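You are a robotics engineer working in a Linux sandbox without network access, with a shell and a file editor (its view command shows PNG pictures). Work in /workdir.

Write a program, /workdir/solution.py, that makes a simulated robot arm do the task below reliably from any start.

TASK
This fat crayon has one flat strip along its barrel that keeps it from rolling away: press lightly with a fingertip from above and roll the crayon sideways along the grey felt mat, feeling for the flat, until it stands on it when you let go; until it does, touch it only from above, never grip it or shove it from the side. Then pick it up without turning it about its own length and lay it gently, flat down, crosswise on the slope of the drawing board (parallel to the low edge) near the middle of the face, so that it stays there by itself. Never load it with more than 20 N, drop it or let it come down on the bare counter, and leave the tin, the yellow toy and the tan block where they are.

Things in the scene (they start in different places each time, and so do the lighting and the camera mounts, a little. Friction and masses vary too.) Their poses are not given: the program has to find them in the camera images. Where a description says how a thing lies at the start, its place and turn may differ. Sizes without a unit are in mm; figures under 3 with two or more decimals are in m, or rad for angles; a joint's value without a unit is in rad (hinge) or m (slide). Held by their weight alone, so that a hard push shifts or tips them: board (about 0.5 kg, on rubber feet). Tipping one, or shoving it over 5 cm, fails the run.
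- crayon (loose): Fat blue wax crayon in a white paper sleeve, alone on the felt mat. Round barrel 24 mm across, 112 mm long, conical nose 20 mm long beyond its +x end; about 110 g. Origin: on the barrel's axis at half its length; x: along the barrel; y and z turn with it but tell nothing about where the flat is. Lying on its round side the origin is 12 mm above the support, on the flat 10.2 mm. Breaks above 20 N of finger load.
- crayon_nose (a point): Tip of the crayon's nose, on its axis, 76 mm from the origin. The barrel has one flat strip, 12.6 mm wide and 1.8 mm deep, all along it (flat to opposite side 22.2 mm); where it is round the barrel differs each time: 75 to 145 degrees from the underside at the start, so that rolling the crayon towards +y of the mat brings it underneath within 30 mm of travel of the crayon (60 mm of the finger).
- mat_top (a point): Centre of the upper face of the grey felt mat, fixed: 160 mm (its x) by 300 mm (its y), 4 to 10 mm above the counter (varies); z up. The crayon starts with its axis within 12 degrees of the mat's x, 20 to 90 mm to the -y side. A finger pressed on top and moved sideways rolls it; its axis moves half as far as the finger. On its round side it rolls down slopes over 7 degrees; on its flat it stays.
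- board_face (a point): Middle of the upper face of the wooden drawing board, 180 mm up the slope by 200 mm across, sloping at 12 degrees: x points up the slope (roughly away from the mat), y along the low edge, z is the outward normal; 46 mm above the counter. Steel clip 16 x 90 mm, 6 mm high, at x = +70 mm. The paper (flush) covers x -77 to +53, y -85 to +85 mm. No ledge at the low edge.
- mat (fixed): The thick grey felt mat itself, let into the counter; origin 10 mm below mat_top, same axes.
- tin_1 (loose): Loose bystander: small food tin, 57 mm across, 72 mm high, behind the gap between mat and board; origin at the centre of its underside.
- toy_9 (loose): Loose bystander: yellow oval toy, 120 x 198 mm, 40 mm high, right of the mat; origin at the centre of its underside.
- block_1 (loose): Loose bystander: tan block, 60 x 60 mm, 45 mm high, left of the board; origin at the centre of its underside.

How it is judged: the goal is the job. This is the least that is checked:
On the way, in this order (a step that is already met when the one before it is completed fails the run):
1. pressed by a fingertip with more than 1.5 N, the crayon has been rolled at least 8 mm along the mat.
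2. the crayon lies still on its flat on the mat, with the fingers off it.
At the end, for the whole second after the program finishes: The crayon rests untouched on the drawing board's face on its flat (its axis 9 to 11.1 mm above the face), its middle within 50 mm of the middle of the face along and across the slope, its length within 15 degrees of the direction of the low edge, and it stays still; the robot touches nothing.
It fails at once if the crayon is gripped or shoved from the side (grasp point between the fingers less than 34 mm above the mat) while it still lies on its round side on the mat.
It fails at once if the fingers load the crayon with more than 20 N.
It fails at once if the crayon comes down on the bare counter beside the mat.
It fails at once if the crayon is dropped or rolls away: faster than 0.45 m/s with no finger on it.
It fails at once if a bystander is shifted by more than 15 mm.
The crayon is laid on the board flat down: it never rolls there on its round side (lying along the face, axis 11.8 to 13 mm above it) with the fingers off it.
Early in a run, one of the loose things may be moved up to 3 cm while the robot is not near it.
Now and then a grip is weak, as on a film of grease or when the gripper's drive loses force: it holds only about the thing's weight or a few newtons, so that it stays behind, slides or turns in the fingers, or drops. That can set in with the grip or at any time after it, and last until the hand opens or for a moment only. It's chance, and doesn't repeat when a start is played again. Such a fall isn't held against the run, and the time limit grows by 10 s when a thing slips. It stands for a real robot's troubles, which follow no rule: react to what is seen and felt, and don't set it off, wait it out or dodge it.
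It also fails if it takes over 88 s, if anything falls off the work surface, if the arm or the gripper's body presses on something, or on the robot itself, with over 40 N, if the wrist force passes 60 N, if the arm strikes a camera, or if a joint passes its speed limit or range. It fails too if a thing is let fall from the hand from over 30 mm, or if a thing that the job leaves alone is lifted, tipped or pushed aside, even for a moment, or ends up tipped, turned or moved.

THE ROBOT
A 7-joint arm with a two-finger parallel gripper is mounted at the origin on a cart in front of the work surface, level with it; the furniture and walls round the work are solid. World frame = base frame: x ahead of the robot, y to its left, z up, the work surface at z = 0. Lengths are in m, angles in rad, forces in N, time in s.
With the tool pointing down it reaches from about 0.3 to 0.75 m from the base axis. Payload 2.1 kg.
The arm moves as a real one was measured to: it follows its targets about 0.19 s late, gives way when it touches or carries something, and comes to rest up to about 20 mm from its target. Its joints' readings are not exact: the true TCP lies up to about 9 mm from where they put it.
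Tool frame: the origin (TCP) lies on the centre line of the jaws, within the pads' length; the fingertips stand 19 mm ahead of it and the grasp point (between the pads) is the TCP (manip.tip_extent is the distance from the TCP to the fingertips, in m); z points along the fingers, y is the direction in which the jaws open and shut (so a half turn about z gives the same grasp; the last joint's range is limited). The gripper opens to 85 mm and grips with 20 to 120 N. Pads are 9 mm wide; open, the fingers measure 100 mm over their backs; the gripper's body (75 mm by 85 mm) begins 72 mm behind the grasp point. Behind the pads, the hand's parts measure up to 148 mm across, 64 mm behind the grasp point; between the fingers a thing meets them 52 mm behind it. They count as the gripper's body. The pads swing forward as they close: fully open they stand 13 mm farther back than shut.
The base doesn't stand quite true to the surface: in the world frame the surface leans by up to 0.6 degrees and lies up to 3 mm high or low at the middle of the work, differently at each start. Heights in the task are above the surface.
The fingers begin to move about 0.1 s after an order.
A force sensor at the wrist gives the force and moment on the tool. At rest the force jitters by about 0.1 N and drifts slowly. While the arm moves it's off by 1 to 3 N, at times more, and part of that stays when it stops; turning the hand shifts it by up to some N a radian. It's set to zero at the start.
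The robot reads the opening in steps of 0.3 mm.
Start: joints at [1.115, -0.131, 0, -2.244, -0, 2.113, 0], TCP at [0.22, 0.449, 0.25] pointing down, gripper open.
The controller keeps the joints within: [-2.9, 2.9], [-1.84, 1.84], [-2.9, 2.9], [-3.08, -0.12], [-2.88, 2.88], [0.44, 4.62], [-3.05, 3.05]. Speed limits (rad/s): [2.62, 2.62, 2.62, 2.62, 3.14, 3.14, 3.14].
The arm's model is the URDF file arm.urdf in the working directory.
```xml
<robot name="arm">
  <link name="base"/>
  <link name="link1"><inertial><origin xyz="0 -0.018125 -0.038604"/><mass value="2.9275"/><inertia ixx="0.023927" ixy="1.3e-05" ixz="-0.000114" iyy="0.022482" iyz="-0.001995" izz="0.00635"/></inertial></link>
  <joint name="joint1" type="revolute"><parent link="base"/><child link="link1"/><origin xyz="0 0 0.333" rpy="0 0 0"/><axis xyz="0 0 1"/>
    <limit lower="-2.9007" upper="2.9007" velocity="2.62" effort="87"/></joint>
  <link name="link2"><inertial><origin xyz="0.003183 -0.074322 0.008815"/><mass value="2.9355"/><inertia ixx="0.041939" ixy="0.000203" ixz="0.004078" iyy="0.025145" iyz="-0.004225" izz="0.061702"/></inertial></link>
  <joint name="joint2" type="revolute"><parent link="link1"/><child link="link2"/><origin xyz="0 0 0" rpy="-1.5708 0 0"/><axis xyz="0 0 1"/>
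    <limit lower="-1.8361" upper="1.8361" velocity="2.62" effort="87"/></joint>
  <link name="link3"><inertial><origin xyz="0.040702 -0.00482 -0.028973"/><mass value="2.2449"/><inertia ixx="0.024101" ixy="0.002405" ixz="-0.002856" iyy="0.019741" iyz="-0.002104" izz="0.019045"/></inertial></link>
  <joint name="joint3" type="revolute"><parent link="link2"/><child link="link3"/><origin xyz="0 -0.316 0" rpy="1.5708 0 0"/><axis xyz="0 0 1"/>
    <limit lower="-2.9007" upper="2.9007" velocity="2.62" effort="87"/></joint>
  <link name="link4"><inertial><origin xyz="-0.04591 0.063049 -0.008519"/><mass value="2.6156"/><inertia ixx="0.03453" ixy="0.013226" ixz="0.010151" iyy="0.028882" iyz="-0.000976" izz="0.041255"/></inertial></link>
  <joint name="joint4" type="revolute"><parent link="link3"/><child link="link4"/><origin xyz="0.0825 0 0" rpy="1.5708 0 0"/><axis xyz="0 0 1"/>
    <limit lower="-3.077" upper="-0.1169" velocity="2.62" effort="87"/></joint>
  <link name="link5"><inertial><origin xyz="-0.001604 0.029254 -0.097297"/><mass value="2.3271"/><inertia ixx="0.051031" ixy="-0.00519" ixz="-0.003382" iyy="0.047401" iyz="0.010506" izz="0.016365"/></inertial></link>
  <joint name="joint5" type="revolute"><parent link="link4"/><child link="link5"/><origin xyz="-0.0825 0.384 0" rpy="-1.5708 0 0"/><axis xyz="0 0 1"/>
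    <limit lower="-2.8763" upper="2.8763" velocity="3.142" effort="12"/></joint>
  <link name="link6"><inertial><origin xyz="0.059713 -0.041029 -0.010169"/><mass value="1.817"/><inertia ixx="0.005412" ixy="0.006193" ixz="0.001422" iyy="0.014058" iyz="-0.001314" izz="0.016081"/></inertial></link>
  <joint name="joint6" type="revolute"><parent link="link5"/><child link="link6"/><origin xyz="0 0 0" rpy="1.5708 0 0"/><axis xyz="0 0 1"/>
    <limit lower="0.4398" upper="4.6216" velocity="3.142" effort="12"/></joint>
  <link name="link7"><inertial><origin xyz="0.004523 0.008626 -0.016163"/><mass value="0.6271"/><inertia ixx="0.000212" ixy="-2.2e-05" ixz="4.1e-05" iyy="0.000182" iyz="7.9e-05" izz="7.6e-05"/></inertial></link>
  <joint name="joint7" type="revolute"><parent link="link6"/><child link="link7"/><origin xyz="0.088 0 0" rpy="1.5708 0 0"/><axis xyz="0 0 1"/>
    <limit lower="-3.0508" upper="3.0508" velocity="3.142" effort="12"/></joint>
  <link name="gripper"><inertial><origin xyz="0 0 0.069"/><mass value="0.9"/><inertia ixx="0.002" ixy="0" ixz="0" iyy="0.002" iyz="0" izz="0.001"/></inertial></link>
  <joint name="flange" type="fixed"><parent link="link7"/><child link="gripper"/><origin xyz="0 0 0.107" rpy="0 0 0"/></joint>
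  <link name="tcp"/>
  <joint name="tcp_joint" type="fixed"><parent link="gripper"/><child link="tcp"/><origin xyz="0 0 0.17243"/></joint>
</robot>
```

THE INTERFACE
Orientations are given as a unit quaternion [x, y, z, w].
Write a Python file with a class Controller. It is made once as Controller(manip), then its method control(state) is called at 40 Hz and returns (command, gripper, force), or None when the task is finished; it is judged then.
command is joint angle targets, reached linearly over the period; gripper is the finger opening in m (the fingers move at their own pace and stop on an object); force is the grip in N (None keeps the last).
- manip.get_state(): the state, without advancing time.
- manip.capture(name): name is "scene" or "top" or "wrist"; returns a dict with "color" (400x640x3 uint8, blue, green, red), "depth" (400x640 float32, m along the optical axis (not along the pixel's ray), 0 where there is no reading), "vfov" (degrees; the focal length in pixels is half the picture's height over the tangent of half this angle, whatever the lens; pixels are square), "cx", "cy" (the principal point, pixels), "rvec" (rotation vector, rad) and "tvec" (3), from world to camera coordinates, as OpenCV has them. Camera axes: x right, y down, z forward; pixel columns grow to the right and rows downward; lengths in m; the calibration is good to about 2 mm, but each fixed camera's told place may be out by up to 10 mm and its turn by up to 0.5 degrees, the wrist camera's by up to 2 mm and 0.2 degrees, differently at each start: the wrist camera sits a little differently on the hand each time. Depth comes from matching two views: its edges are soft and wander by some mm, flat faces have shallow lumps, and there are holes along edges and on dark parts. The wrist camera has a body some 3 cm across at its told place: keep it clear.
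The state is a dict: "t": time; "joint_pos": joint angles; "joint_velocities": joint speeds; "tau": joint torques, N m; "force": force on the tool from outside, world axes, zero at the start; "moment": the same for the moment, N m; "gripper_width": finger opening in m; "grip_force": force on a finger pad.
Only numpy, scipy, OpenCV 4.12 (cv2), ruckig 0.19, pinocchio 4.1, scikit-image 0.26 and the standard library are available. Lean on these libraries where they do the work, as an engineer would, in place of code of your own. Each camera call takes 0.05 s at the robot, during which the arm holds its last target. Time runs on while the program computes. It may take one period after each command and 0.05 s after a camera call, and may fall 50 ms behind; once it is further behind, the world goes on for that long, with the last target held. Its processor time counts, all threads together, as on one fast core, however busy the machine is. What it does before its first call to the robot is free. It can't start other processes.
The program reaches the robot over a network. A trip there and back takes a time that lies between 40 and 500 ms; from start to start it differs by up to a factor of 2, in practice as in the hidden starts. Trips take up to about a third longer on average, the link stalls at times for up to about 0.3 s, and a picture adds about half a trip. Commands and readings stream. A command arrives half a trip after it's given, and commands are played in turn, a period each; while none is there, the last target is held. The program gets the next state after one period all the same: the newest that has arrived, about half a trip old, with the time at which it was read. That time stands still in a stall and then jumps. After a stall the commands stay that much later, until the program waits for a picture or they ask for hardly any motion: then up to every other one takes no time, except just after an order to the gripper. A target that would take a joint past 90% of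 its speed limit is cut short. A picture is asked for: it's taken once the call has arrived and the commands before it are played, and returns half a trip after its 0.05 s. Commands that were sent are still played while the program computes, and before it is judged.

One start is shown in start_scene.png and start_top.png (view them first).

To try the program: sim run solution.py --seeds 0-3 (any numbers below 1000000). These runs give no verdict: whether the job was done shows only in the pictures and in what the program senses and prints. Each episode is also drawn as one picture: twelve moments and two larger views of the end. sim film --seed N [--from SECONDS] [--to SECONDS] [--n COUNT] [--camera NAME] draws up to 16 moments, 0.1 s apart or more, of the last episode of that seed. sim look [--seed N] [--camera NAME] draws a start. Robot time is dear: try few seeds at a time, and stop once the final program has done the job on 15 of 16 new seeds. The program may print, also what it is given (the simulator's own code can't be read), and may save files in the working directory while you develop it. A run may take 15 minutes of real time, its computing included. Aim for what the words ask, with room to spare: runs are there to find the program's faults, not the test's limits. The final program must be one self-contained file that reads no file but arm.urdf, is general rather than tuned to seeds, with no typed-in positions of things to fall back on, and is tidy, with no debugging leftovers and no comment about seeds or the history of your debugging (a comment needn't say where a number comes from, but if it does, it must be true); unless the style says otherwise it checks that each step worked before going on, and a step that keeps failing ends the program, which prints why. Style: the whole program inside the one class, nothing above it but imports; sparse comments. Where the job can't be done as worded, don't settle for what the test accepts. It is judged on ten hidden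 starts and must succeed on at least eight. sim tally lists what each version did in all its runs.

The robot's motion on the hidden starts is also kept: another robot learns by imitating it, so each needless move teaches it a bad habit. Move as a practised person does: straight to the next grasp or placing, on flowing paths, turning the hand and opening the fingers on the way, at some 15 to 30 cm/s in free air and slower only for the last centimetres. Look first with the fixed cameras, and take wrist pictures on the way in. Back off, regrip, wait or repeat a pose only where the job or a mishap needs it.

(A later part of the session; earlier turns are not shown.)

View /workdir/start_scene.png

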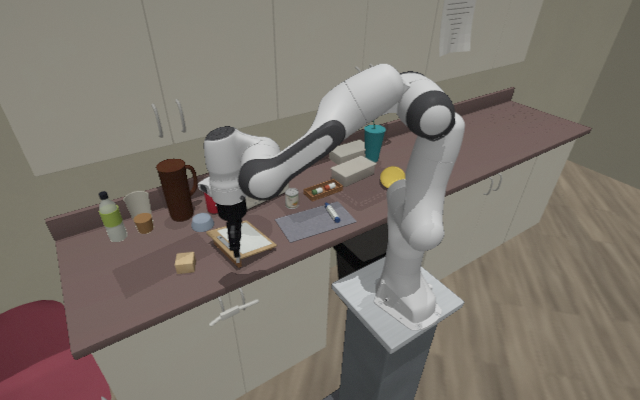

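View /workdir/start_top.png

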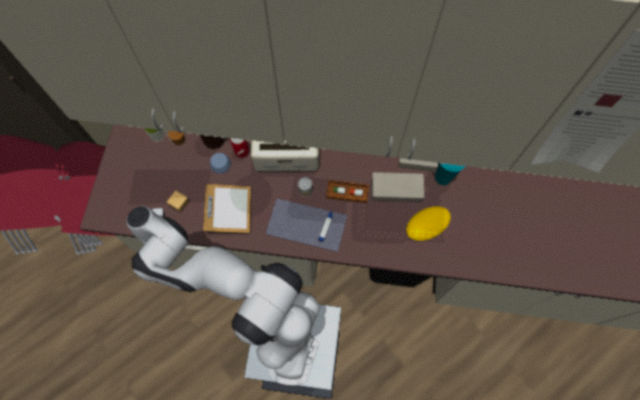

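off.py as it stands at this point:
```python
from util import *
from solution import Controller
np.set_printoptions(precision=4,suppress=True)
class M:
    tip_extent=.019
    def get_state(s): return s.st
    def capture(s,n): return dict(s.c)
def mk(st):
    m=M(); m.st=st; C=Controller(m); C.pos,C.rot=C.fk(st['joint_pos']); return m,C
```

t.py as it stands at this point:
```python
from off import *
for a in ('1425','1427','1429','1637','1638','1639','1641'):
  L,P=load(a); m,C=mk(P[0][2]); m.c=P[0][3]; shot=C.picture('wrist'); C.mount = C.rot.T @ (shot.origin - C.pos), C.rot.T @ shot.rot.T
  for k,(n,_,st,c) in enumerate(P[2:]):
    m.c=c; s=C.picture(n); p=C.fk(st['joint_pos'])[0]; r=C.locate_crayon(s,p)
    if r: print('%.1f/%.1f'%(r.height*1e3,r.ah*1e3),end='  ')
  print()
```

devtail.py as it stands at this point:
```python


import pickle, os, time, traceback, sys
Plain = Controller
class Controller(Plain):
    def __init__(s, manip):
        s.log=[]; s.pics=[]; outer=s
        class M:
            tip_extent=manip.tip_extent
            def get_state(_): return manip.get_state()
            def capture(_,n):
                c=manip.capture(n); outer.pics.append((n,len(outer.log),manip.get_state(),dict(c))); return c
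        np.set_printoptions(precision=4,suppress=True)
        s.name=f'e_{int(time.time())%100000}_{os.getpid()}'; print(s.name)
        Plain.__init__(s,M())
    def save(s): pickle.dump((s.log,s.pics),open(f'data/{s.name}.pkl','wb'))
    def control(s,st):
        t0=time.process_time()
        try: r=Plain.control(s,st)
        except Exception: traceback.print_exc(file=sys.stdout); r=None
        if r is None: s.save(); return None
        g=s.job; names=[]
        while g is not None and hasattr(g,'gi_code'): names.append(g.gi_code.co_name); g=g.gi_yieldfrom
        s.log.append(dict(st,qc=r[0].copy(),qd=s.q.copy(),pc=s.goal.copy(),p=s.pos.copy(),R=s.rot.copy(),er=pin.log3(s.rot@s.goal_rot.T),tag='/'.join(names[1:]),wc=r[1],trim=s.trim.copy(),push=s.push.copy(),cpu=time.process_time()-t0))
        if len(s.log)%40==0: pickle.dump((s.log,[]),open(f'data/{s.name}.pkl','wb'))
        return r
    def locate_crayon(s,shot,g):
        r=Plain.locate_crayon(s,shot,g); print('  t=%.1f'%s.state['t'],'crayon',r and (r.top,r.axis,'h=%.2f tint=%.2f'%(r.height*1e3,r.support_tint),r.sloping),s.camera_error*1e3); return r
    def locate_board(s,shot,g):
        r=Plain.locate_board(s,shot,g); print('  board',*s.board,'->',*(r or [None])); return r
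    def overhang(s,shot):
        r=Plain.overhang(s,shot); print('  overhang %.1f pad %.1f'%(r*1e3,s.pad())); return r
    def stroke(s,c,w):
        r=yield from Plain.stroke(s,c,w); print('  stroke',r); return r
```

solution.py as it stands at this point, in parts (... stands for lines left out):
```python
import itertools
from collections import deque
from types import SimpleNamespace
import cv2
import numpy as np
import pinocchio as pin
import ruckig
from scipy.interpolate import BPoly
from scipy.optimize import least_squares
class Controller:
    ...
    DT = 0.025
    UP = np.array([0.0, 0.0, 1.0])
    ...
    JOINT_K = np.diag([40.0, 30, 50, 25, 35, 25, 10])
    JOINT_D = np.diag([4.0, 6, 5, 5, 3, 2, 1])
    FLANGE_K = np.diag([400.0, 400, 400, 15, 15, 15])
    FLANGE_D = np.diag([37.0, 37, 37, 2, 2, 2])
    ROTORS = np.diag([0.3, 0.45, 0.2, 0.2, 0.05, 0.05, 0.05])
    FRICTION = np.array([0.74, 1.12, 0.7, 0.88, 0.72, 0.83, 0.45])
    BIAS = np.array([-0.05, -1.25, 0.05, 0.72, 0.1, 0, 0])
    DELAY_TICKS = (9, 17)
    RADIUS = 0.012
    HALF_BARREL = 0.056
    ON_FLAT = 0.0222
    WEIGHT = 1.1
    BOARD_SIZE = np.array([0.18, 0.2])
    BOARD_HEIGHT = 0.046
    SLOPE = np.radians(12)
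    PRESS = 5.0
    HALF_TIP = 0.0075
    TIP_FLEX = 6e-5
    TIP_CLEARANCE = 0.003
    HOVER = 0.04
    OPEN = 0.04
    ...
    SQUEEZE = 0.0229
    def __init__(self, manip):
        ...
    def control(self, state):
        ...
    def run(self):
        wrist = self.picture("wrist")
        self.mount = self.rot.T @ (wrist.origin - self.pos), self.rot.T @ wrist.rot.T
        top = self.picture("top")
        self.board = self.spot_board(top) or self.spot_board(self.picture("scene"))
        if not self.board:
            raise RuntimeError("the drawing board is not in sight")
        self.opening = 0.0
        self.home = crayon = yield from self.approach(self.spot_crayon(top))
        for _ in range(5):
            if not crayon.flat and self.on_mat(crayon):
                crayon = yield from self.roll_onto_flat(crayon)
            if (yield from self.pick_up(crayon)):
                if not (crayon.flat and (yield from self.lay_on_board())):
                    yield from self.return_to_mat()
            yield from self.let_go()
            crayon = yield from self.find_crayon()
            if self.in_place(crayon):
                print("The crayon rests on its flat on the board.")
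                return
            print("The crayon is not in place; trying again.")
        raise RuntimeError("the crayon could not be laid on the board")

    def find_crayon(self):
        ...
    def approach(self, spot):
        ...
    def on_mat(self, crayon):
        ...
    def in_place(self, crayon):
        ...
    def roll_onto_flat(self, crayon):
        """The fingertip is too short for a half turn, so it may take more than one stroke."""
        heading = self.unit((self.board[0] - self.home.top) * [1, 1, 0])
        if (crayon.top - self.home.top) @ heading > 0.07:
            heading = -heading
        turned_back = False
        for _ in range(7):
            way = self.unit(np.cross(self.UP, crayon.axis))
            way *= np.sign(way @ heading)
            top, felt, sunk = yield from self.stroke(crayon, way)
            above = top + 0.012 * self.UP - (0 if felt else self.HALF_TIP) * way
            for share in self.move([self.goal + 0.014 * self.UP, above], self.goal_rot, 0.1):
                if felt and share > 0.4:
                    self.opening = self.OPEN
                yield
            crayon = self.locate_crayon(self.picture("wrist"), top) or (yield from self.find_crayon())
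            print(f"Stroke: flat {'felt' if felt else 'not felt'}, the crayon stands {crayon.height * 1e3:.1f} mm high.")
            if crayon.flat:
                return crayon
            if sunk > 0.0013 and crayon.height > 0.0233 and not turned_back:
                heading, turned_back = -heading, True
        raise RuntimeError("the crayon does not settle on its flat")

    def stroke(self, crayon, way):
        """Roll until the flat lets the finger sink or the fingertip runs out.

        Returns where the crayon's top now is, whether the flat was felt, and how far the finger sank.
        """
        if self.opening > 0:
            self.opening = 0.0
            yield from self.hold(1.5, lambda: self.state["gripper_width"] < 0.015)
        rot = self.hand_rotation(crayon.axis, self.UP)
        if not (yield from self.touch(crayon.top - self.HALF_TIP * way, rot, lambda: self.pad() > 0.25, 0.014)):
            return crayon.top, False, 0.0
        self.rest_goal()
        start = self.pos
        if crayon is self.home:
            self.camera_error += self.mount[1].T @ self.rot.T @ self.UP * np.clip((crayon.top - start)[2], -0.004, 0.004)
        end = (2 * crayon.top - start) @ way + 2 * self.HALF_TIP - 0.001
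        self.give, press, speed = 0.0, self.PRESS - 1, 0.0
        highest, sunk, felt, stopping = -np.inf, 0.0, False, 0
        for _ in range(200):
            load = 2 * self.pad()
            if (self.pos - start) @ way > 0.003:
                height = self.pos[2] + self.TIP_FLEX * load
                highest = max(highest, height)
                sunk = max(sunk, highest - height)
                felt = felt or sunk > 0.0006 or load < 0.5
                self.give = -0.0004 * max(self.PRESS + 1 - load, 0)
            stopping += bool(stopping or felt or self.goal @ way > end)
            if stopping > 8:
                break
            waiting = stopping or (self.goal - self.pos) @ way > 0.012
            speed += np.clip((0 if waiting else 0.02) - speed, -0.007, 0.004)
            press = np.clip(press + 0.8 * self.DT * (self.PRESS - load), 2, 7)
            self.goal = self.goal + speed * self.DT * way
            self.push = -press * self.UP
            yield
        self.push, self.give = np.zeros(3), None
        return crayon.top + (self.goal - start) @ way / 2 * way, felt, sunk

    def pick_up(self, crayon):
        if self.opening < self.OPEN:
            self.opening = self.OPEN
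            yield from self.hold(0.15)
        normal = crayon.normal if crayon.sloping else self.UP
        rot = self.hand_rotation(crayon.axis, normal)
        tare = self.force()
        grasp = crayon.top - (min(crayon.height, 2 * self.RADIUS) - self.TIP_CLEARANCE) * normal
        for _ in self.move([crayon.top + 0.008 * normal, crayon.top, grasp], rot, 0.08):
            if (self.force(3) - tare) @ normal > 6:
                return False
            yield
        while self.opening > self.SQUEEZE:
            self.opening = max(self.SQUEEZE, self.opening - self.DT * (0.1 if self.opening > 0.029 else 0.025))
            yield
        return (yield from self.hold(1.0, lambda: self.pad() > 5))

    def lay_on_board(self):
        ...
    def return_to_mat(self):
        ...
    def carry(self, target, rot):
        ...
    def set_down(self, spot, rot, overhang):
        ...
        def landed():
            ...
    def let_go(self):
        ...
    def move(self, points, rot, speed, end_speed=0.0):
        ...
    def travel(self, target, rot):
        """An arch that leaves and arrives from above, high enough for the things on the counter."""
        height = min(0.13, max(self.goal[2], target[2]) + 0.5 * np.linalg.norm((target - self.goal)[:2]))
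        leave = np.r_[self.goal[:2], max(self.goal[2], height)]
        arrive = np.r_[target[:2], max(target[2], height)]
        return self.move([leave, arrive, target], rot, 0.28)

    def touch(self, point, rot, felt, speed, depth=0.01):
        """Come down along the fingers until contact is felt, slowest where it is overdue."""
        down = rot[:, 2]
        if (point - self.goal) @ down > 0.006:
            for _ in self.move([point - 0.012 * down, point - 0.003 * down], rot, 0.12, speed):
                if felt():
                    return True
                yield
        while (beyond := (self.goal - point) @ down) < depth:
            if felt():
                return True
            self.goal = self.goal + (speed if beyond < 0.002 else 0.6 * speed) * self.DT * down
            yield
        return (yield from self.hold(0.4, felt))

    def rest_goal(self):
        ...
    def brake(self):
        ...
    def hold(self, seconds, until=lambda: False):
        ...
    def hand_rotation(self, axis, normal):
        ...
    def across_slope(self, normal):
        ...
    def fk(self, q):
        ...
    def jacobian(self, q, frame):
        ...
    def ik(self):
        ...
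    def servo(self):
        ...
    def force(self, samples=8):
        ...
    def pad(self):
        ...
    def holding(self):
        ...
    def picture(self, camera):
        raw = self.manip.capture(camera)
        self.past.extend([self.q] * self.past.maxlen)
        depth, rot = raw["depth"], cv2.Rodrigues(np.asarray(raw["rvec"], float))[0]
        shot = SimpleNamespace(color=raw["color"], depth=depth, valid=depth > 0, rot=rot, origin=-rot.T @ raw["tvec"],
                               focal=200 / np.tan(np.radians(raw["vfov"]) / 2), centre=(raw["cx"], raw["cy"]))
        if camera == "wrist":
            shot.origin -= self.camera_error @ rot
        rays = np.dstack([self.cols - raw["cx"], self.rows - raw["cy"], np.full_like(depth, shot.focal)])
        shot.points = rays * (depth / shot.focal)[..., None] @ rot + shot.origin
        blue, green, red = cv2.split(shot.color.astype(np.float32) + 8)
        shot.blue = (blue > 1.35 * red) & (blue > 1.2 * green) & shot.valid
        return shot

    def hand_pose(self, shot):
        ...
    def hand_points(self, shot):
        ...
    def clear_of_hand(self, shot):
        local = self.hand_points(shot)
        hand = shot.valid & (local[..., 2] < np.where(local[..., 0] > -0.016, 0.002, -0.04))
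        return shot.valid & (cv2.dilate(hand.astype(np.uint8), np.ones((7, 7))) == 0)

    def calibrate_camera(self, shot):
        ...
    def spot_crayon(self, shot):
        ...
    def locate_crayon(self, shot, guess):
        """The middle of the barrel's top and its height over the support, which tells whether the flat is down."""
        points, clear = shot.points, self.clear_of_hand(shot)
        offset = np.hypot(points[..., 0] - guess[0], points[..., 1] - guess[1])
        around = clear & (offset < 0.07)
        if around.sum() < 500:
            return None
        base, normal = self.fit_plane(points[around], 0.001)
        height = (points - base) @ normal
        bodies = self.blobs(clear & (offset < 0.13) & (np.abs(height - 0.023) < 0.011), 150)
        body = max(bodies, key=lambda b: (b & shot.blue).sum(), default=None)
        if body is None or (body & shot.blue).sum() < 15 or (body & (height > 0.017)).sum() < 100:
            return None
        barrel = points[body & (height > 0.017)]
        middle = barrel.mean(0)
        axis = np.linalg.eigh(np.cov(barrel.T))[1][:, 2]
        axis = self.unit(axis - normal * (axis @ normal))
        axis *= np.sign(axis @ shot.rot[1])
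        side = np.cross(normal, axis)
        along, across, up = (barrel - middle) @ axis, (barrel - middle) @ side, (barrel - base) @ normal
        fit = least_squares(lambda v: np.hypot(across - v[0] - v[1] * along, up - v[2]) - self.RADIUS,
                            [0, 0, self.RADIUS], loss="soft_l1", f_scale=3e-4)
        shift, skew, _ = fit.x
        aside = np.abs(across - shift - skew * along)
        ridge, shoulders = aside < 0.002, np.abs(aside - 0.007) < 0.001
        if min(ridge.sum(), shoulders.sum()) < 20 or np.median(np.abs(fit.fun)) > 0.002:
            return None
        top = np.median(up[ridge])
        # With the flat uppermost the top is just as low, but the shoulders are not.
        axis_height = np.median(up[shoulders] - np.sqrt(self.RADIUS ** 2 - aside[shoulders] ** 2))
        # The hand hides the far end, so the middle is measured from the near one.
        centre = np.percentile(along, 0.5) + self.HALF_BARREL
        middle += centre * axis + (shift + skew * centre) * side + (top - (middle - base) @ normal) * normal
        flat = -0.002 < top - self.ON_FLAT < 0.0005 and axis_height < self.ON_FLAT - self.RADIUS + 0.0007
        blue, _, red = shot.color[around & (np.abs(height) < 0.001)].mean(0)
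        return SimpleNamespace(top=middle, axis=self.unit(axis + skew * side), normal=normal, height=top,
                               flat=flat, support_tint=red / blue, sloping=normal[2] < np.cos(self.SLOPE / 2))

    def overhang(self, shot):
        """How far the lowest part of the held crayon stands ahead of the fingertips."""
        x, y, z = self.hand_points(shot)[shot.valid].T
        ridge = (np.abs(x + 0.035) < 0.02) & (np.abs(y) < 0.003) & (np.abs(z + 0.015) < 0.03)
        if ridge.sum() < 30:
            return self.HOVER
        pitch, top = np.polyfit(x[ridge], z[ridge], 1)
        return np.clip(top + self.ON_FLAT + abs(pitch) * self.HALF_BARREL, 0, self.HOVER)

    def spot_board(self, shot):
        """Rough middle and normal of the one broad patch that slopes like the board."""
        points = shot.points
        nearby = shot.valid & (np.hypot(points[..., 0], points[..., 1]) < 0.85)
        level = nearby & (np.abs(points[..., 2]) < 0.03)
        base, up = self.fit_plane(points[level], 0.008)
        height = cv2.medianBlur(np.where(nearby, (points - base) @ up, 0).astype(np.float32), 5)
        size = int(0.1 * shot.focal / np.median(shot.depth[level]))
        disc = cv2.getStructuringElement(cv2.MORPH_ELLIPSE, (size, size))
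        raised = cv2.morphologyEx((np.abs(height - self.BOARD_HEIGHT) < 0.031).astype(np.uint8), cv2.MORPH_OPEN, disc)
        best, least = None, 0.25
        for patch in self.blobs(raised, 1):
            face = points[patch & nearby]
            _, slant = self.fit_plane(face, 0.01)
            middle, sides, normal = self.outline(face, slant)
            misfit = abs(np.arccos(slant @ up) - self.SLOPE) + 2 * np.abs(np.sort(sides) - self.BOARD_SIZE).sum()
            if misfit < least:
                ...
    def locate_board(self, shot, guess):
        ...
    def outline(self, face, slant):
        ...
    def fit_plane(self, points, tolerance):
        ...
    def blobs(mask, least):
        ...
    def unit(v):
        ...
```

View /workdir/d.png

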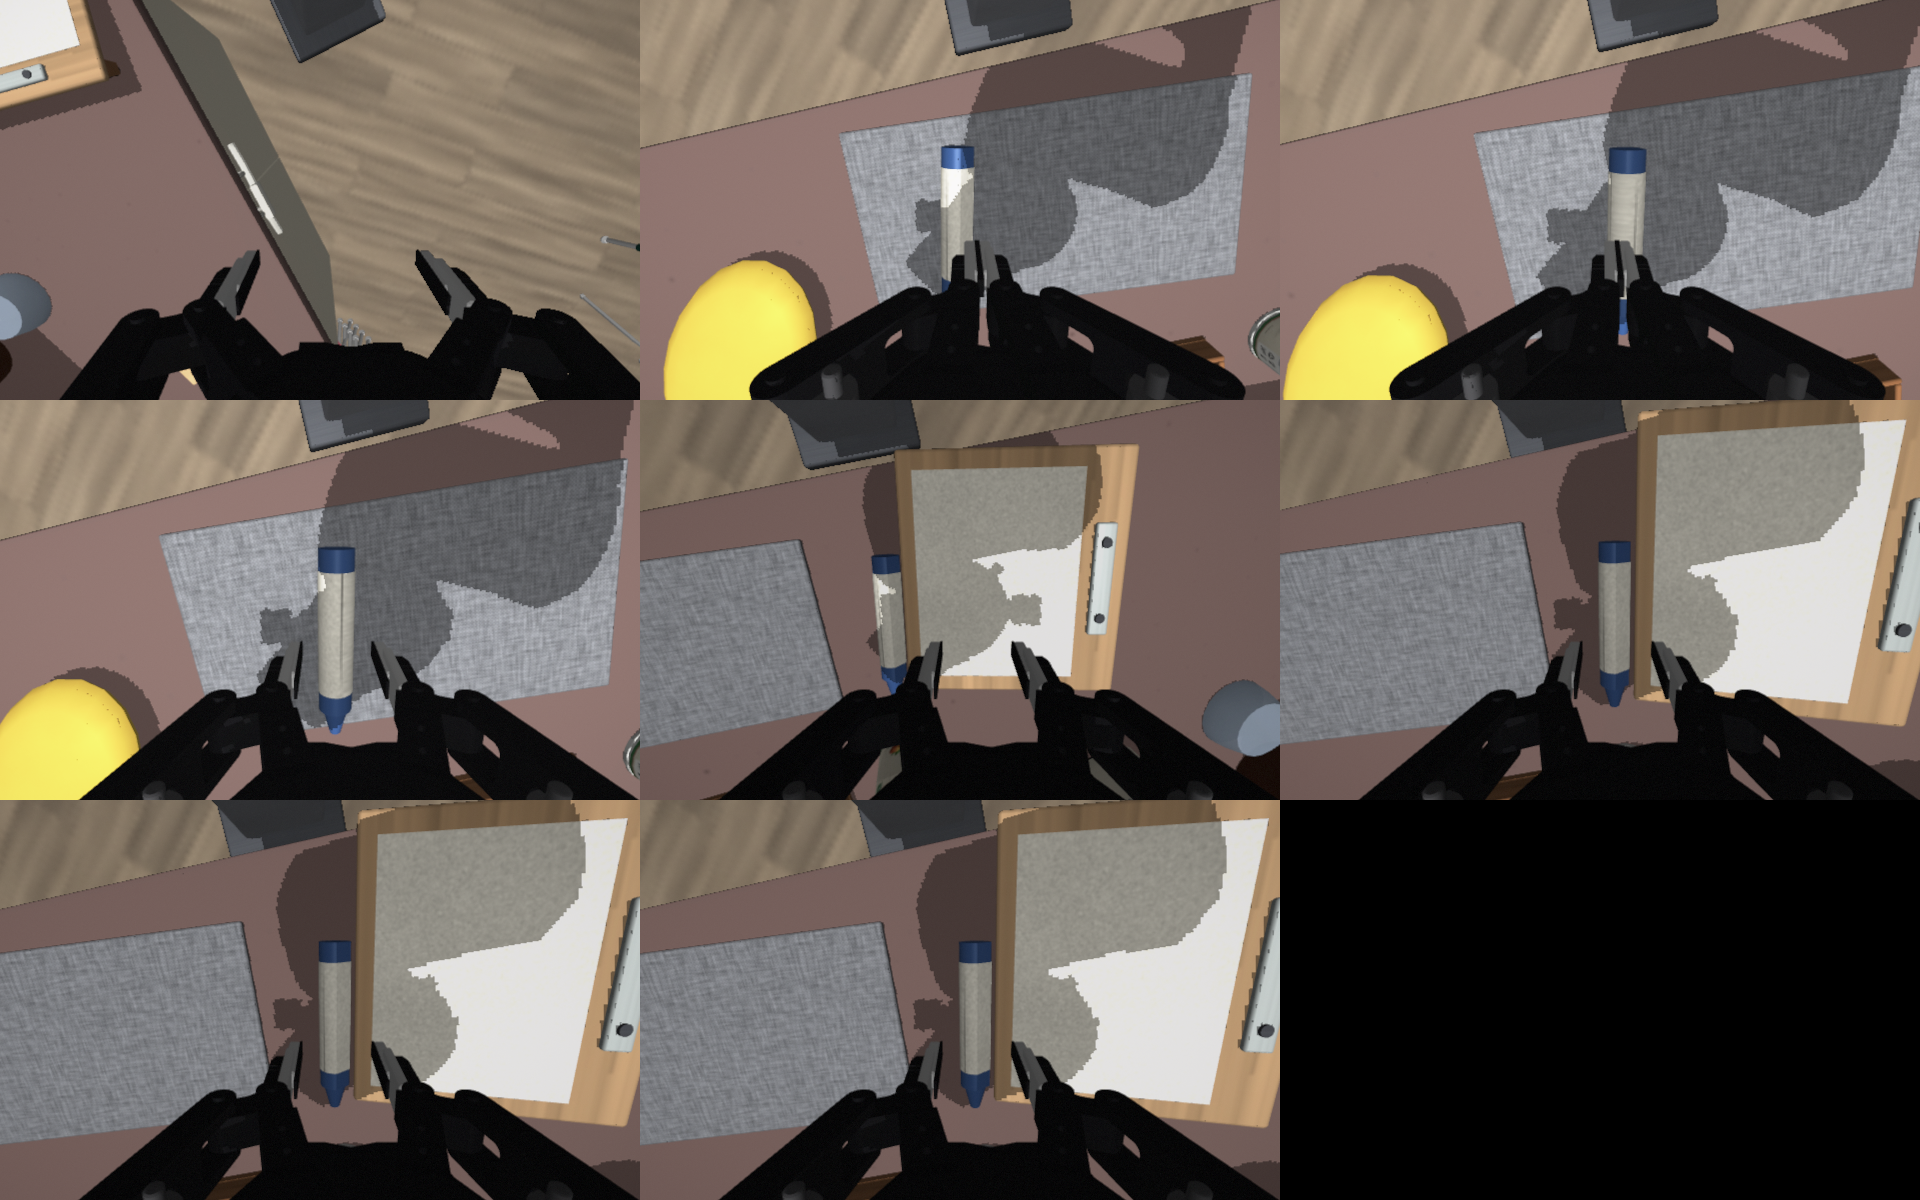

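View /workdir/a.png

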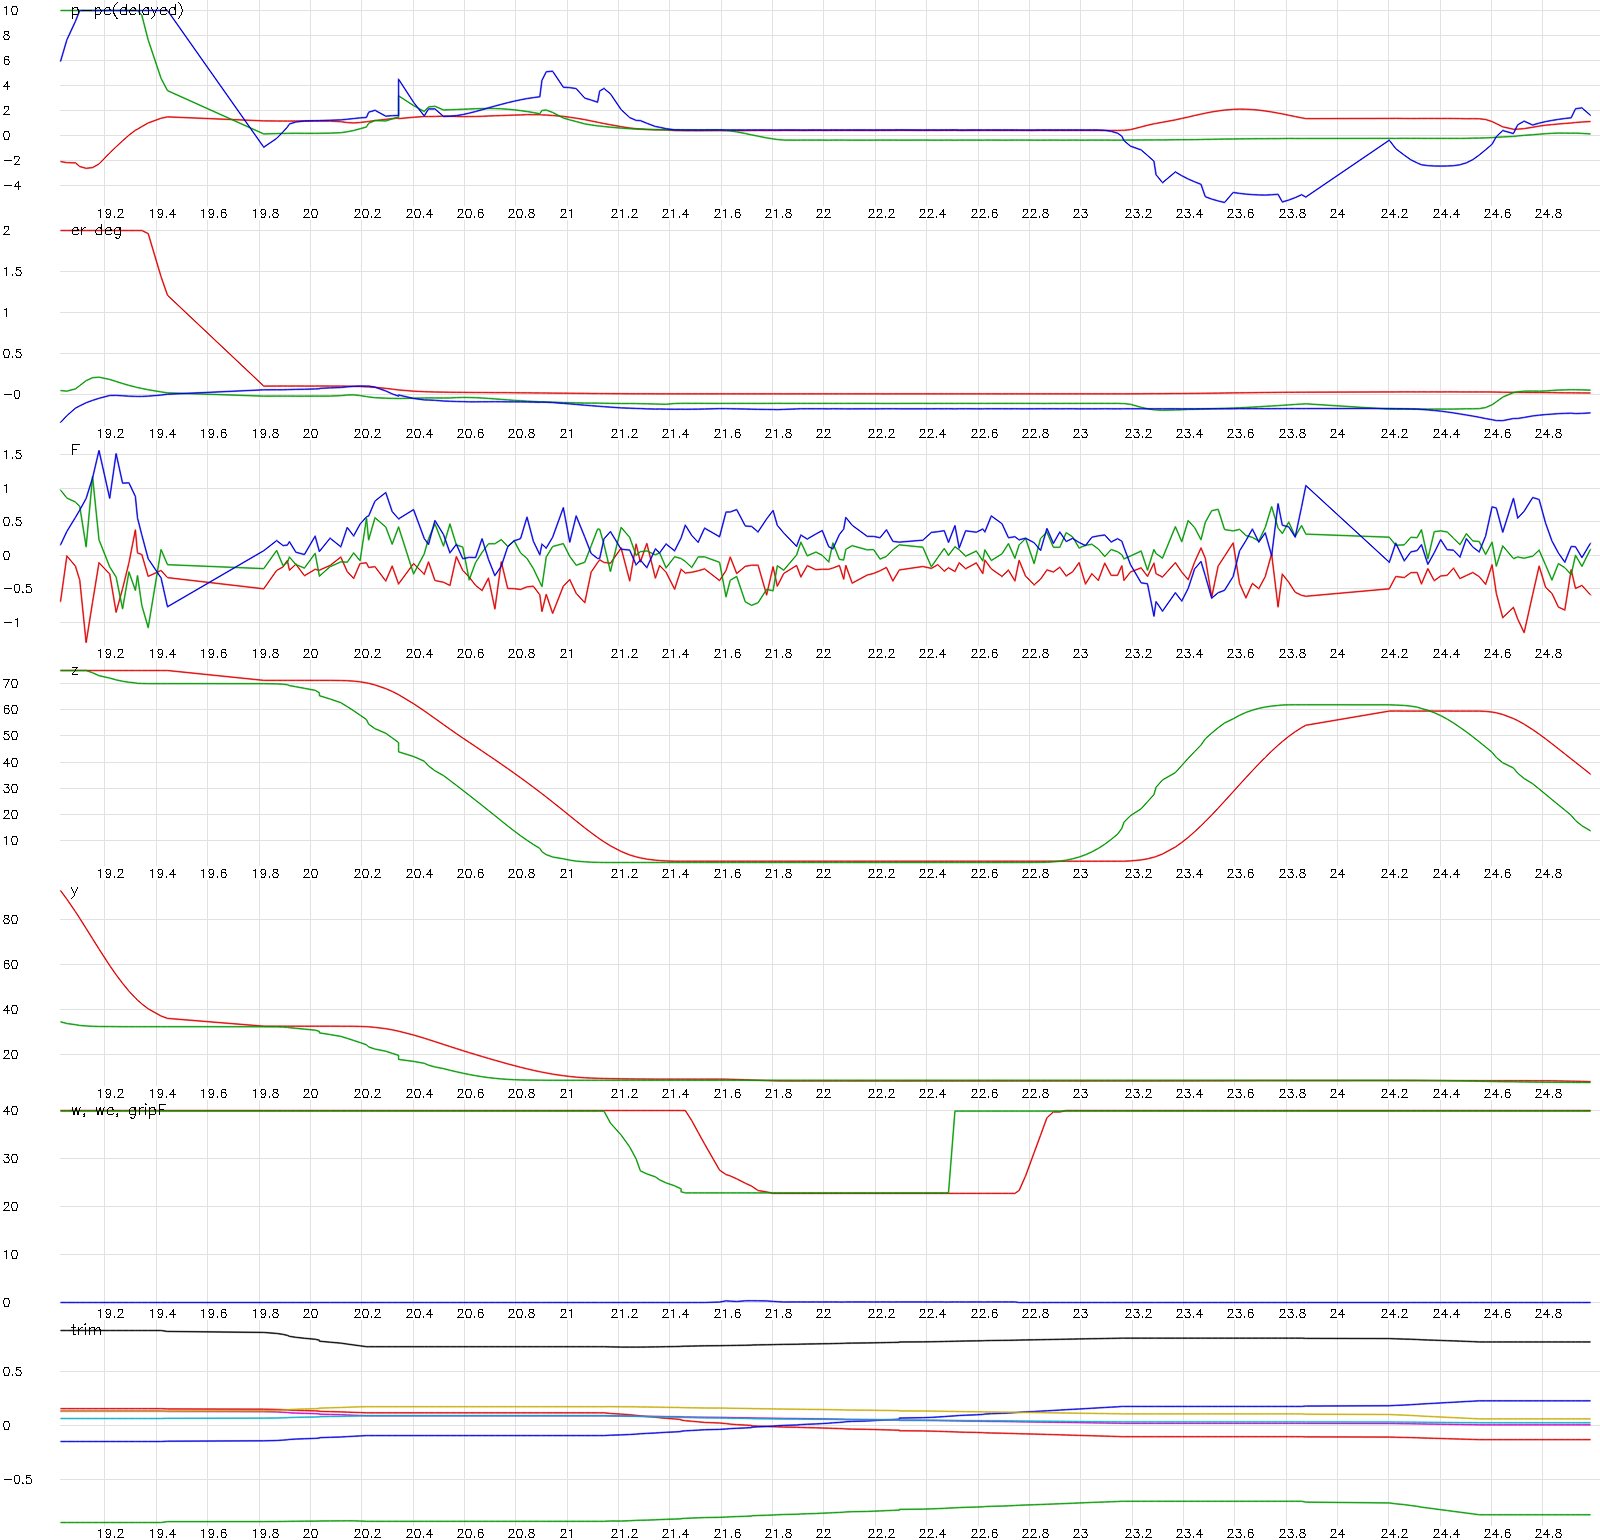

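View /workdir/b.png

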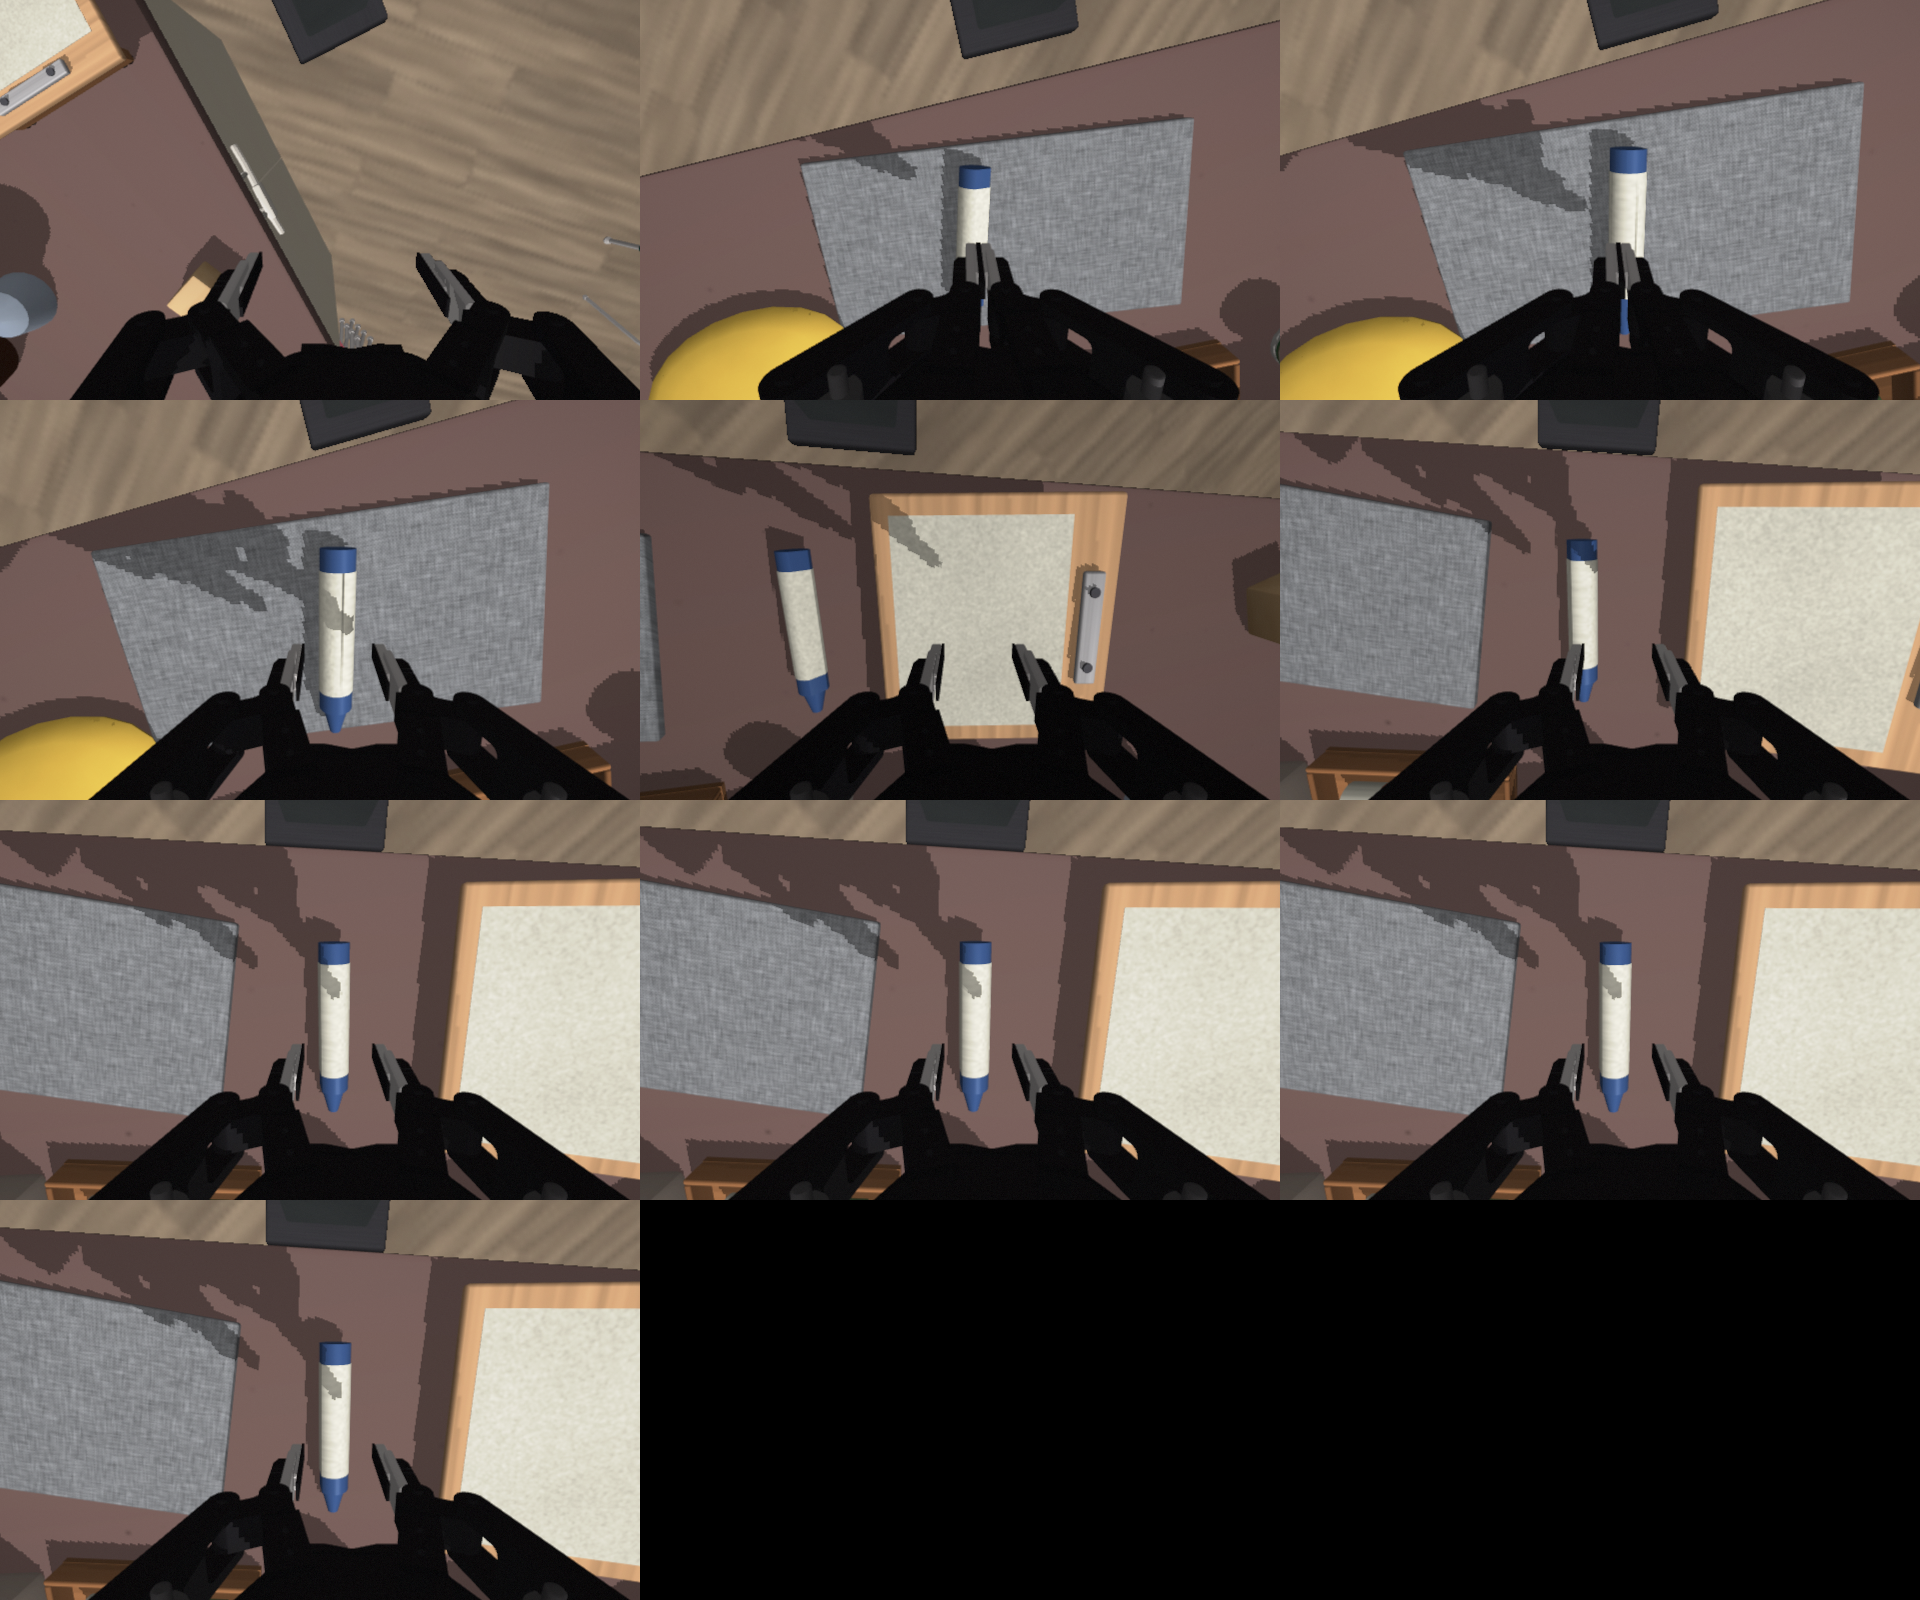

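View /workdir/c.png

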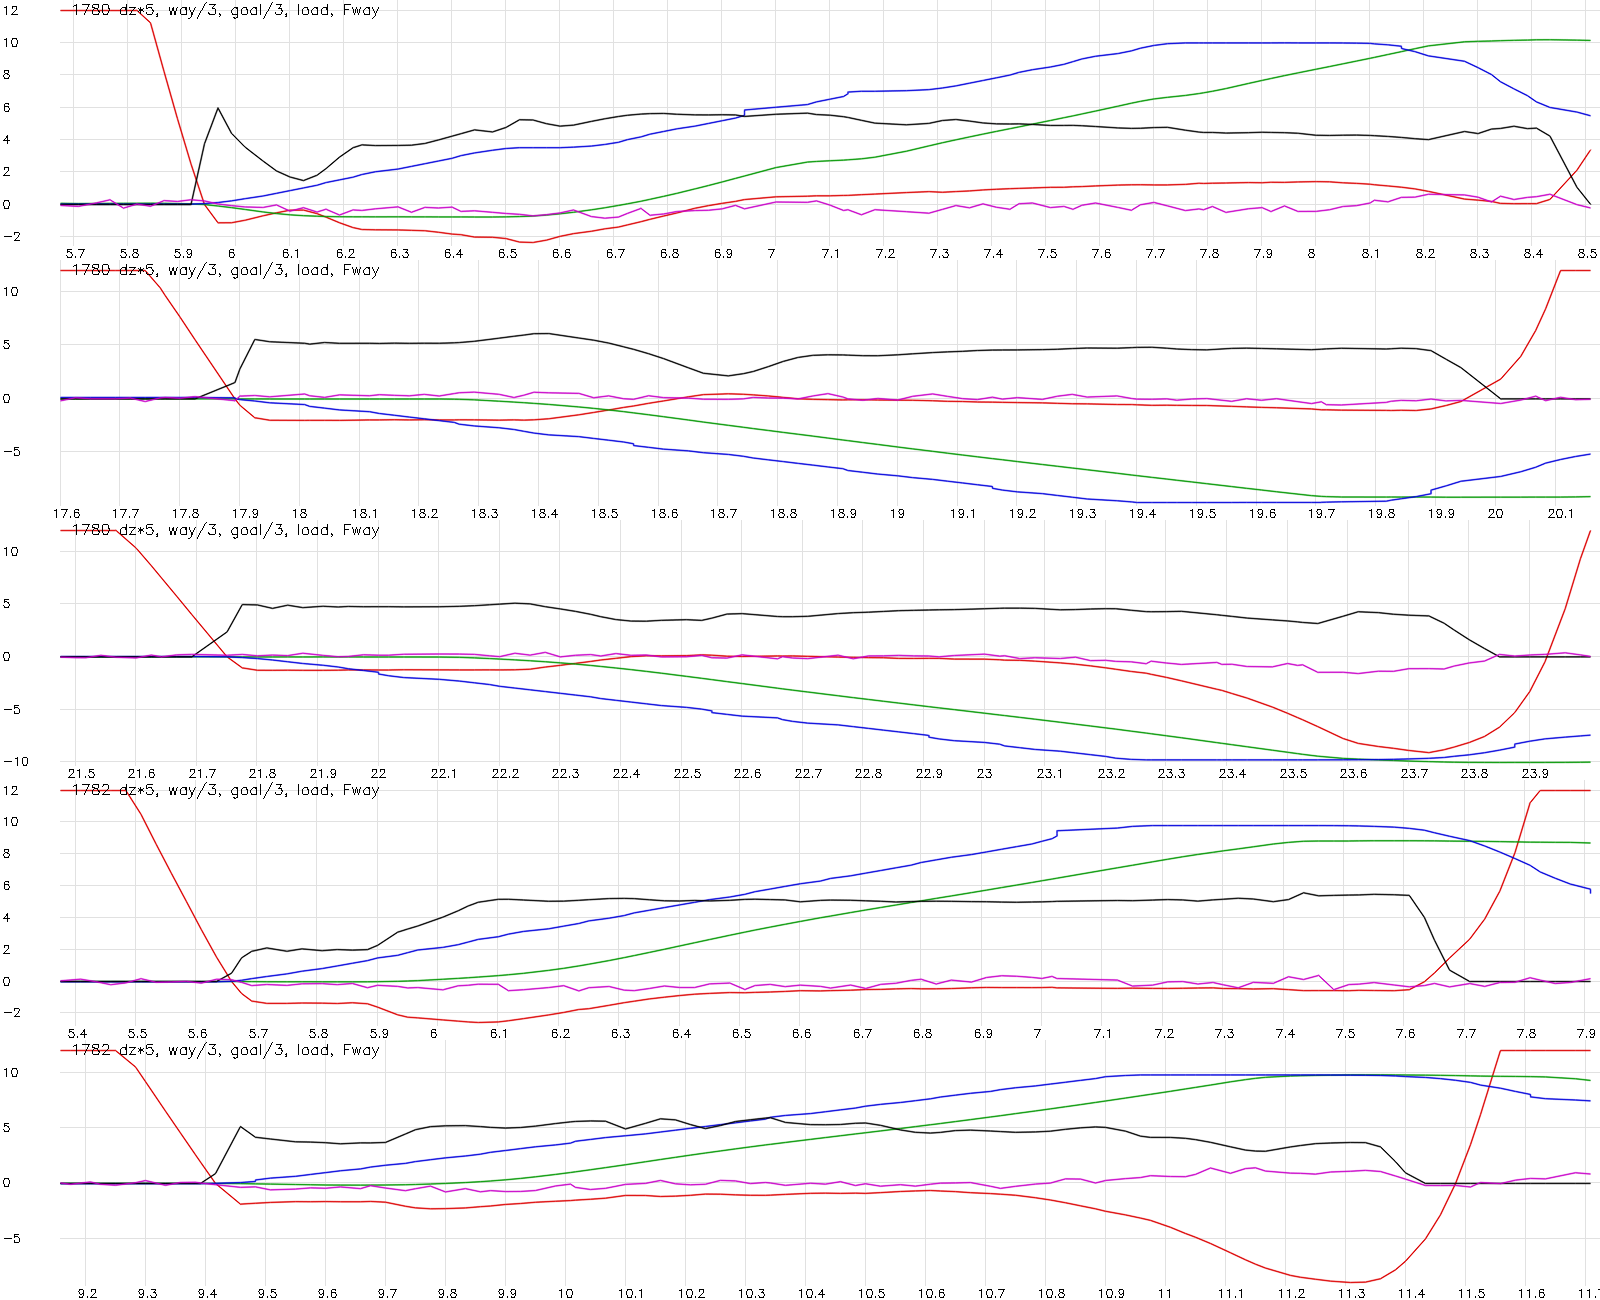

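```bash
cd /workdir; python3 - <<'E'
s=open('/workdir/solution.py').read()
def rep(a,b):
    global s
    assert s.count(a)==1,(a,s.count(a)); s=s.replace(a,b)
def between(a,b,new):
    global s
    i=s.index(a); j=s.index(b,i); s=s[:i]+new+s[j:]
rep("""            if not crayon.flat and self.on_mat(crayon):
                crayon = yield from self.roll_onto_flat(crayon)
""","""            if not self.on_mat(crayon):
                crayon = yield from self.make_room(crayon)
            if not crayon.flat and self.on_mat(crayon):
                crayon = yield from self.roll_onto_flat(crayon)
""")
between("            way = self.unit(np.cross(self.UP, crayon.axis))","    def stroke(",'''            crayon, sunk = yield from self.roll(crayon, heading, self.HALF_TIP)
            if crayon.flat:
                return crayon
            rolled_past = sunk > 0.0013 and crayon.height > 2 * self.RADIUS - 0.0007
            if rolled_past and not turned_back:
                heading, turned_back = -heading, True
        raise RuntimeError("the crayon does not settle on its flat")

    def make_room(self, crayon):
        """Roll a fallen crayon away from whatever leaves no room for a finger beside it."""
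        for _ in range(5):
            if crayon.sloping or crayon.room > self.OPEN / 2 + 0.01:
                return crayon
            crayon, _ = yield from self.roll(crayon, crayon.free_side, np.clip(crayon.room - 0.015, 0, self.HALF_TIP))
        raise RuntimeError("there is no room to grip the crayon")

    def roll(self, crayon, heading, lead):
        """One stroke, then a look from where the next stroke or the grasp will start."""
        way = self.unit(np.cross(self.UP, crayon.axis))
        way *= np.sign(way @ heading)
        top, felt, sunk = yield from self.stroke(crayon, way, lead)
        above = top + 0.012 * self.UP - (0 if felt else lead) * way
        for share in self.move([self.goal + 0.014 * self.UP, above], self.goal_rot, 0.1):
            if felt and share > 0.4:
                self.opening = self.OPEN
            yield
        crayon = self.locate_crayon(self.picture("wrist"), top) or (yield from self.find_crayon())
        print(f"Stroke: flat {'felt' if felt else 'not felt'}, the crayon stands {crayon.height * 1e3:.1f} mm high.")
        return crayon, sunk

''')
rep("def stroke(self, crayon, way):","def stroke(self, crayon, way, lead):")
rep("self.touch(crayon.top - self.HALF_TIP * way, rot, lambda: self.pad() > 0.25, 0.014)","self.touch(crayon.top - lead * way, rot, lambda: self.pad() > 0.25, 0.014, 0.006)")
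rep("def touch(self, point, rot, felt, speed, depth=0.01):","def touch(self, point, rot, felt, speed, depth):")
rep("""        down = rot[:, 2]
        if (point - self.goal) @ down > 0.006:
            for _ in self.move([point - 0.012 * down, point - 0.003 * down], rot, 0.12, speed):
""","""        down = rot[:, 2]
        drop = (point - self.goal) @ down
        if drop > 0.006:
            for _ in self.move([point - d * down for d in (0.9 * drop, 0.6 * drop, 0.003)], rot, 0.12, speed):
""")
rep("""        return (yield from self.hold(1.0, lambda: self.pad() > 5))
""","""        if crayon.flat:
            return (yield from self.hold(1.0, lambda: self.pad() > 5))
        # A fallen crayon may have its flat towards a pad, which makes it narrower.
        for _ in range(4):
            yield from self.hold(0.7)
            if self.pad() > 4 or self.state["gripper_width"] > self.opening + 0.0005:
                break
            self.opening -= 0.0006
        return self.pad() > 4
""")
between("        around = clear & (offset < 0.07)\n        if around","        body = max(bodies",'''        around, ends = clear & (offset < 0.07), clear & (offset < 0.12) & shot.blue
        support = self.find_support(points[around], points[ends])
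        if not support:
            return None
        base, normal = support
        height = (points - base) @ normal
        bodies = self.blobs(clear & ~shot.wood & (offset < 0.13) & (np.abs(height - 0.023) < 0.011), 150)
''')
between("        blue, _, red = shot.color","    def overhang",'''        blue, _, red = shot.color[around & (np.abs(height) < 0.001)].mean(0)
        axis = self.unit(axis + skew * side)
        room, free_side = self.room_beside(points[clear & (offset < 0.13) & (height > 0.013)] - middle, axis, side)
        return SimpleNamespace(top=middle, axis=axis, normal=normal, height=top, flat=flat, room=room, free_side=free_side,
                               support_tint=red / blue, sloping=normal[2] < np.cos(self.SLOPE / 2))

    def find_support(self, points, ends):
        """The largest plane that lies about one crayon's thickness below the blue ends."""
        best, least = None, 0.008
        for _ in range(3):
            if len(points) < 500 or len(ends) < 15 or least < 0.003:
                break
            base, normal = self.fit_plane(points, 0.001)
            misfit = abs(np.percentile((ends - base) @ normal, 85) - self.ON_FLAT)
            if misfit < least and normal[2] > 0.95:
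                best, least = (base, normal), misfit
            points = points[np.abs((points - base) @ normal) > 0.002]
        return best

    @staticmethod
    def room_beside(raised, axis, side):
        """Distance from the crayon's axis to the nearest raised thing beside it, and the way away from that."""
        across = raised[np.abs(raised @ axis) < 0.035] @ side
        across = across[np.abs(across) > 0.016]
        if len(across) < 60:
            return np.inf, side
        nearest = across[np.abs(across).argsort()[:60]]
        return abs(nearest[-1]), -np.sign(np.median(nearest)) * side

''')
rep("""shot.valid
        return shot
""","""shot.valid
        shot.wood = red > 1.4 * blue
        return shot
""")
open('/workdir/solution.py','w').write(s)
E
sed -i 's/def stroke(s,c,w)/def stroke(s,c,w,l)/; s/Plain.stroke(s,c,w)/Plain.stroke(s,c,w,l)/; s/r.sloping)/bool(r.sloping),"flat" if r.flat else "round","room %.0f"%(r.room*1e3))/' devtail.py
cat > t.py <<'E'
from off import *
import time,sys
for a in sys.argv[1:]:
  L,P=load(a); m,C=mk(P[0][2]); m.c=P[0][3]; shot=C.picture('wrist'); C.mount = C.rot.T @ (shot.origin - C.pos), C.rot.T @ shot.rot.T
  for k,(n,_,st,c) in enumerate(P[2:]):
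    if n!='wrist': continue
    m.c=c; t=time.time(); s=C.picture(n); p=C.fk(st['joint_pos'])[0]; r=C.locate_crayon(s,p)
    print('%.1f/%d/%.0f(%.0fms)'%(r.height*1e3,r.flat,r.room*1e3,(time.time()-t)*1e3) if r else None,end='  ')
  print()
E
python3 t.py 1425 1427 1429 1431 1637 1638 1639 1641 1780 1782 1783 1784
```

```text
23.8/0/inf(24ms)  22.0/1/inf(21ms)  None  21.5/1/inf(20ms)  21.4/1/inf(19ms)  None  22.0/1/inf(20ms)  None  21.5/1/inf(19ms)  21.5/1/inf(21ms)  
23.8/0/inf(22ms)  23.7/0/inf(21ms)  22.0/1/inf(35ms)  None  21.5/1/inf(21ms)  21.6/1/inf(22ms)  21.5/1/inf(20ms)  
23.8/0/inf(20ms)  23.8/0/inf(20ms)  22.0/1/inf(23ms)  None  21.5/1/inf(20ms)  21.5/1/inf(20ms)  21.5/1/inf(22ms)  
23.8/0/inf(19ms)  22.0/1/inf(23ms)  None  21.5/1/inf(19ms)  21.4/1/inf(19ms)  None  21.9/1/inf(20ms)  None  21.4/1/inf(18ms)  21.4/1/inf(20ms)  None  22.0/1/inf(20ms)  None  21.5/1/inf(19ms)  21.5/1/inf(19ms)  
23.7/0/inf(20ms)  23.7/0/inf(20ms)  21.9/1/inf(21ms)  None  21.5/1/inf(19ms)  21.5/1/inf(19ms)  
23.8/0/inf(18ms)  23.8/0/inf(17ms)  21.9/1/inf(22ms)  None  21.5/1/inf(19ms)  21.5/1/inf(19ms)  
23.8/0/inf(19ms)  22.1/1/inf(22ms)  None  21.5/1/inf(21ms)  21.5/1/inf(21ms)  
23.8/0/inf(18ms)  21.9/1/inf(20ms)  None  21.6/1/inf(19ms)  21.5/1/inf(19ms)  
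23.7/0/inf(20ms)  22.0/1/inf(21ms)  None  23.6/0/inf(21ms)  23.7/0/inf(21ms)  21.9/1/inf(24ms)  None  21.5/1/inf(22ms)  21.5/1/inf(22ms)  
23.6/0/inf(20ms)  23.7/0/inf(19ms)  22.0/1/inf(23ms)  None  23.5/0/16(24ms)  23.5/0/16(22ms)  23.2/0/16(23ms)  
23.7/0/inf(23ms)  23.6/0/inf(21ms)  21.9/1/inf(23ms)  22.0/1/inf(23ms)  22.0/1/inf(21ms)  None  21.4/1/inf(19ms)  21.3/1/inf(19ms)  
23.6/0/inf(25ms)  23.7/0/inf(24ms)  21.9/1/inf(25ms)  22.2/1/58(24ms)  23.7/0/79(23ms)  23.5/0/80(22ms)  23.6/0/80(21ms)  23.6/0/80(22ms)  23.6/0/80(21ms)
```

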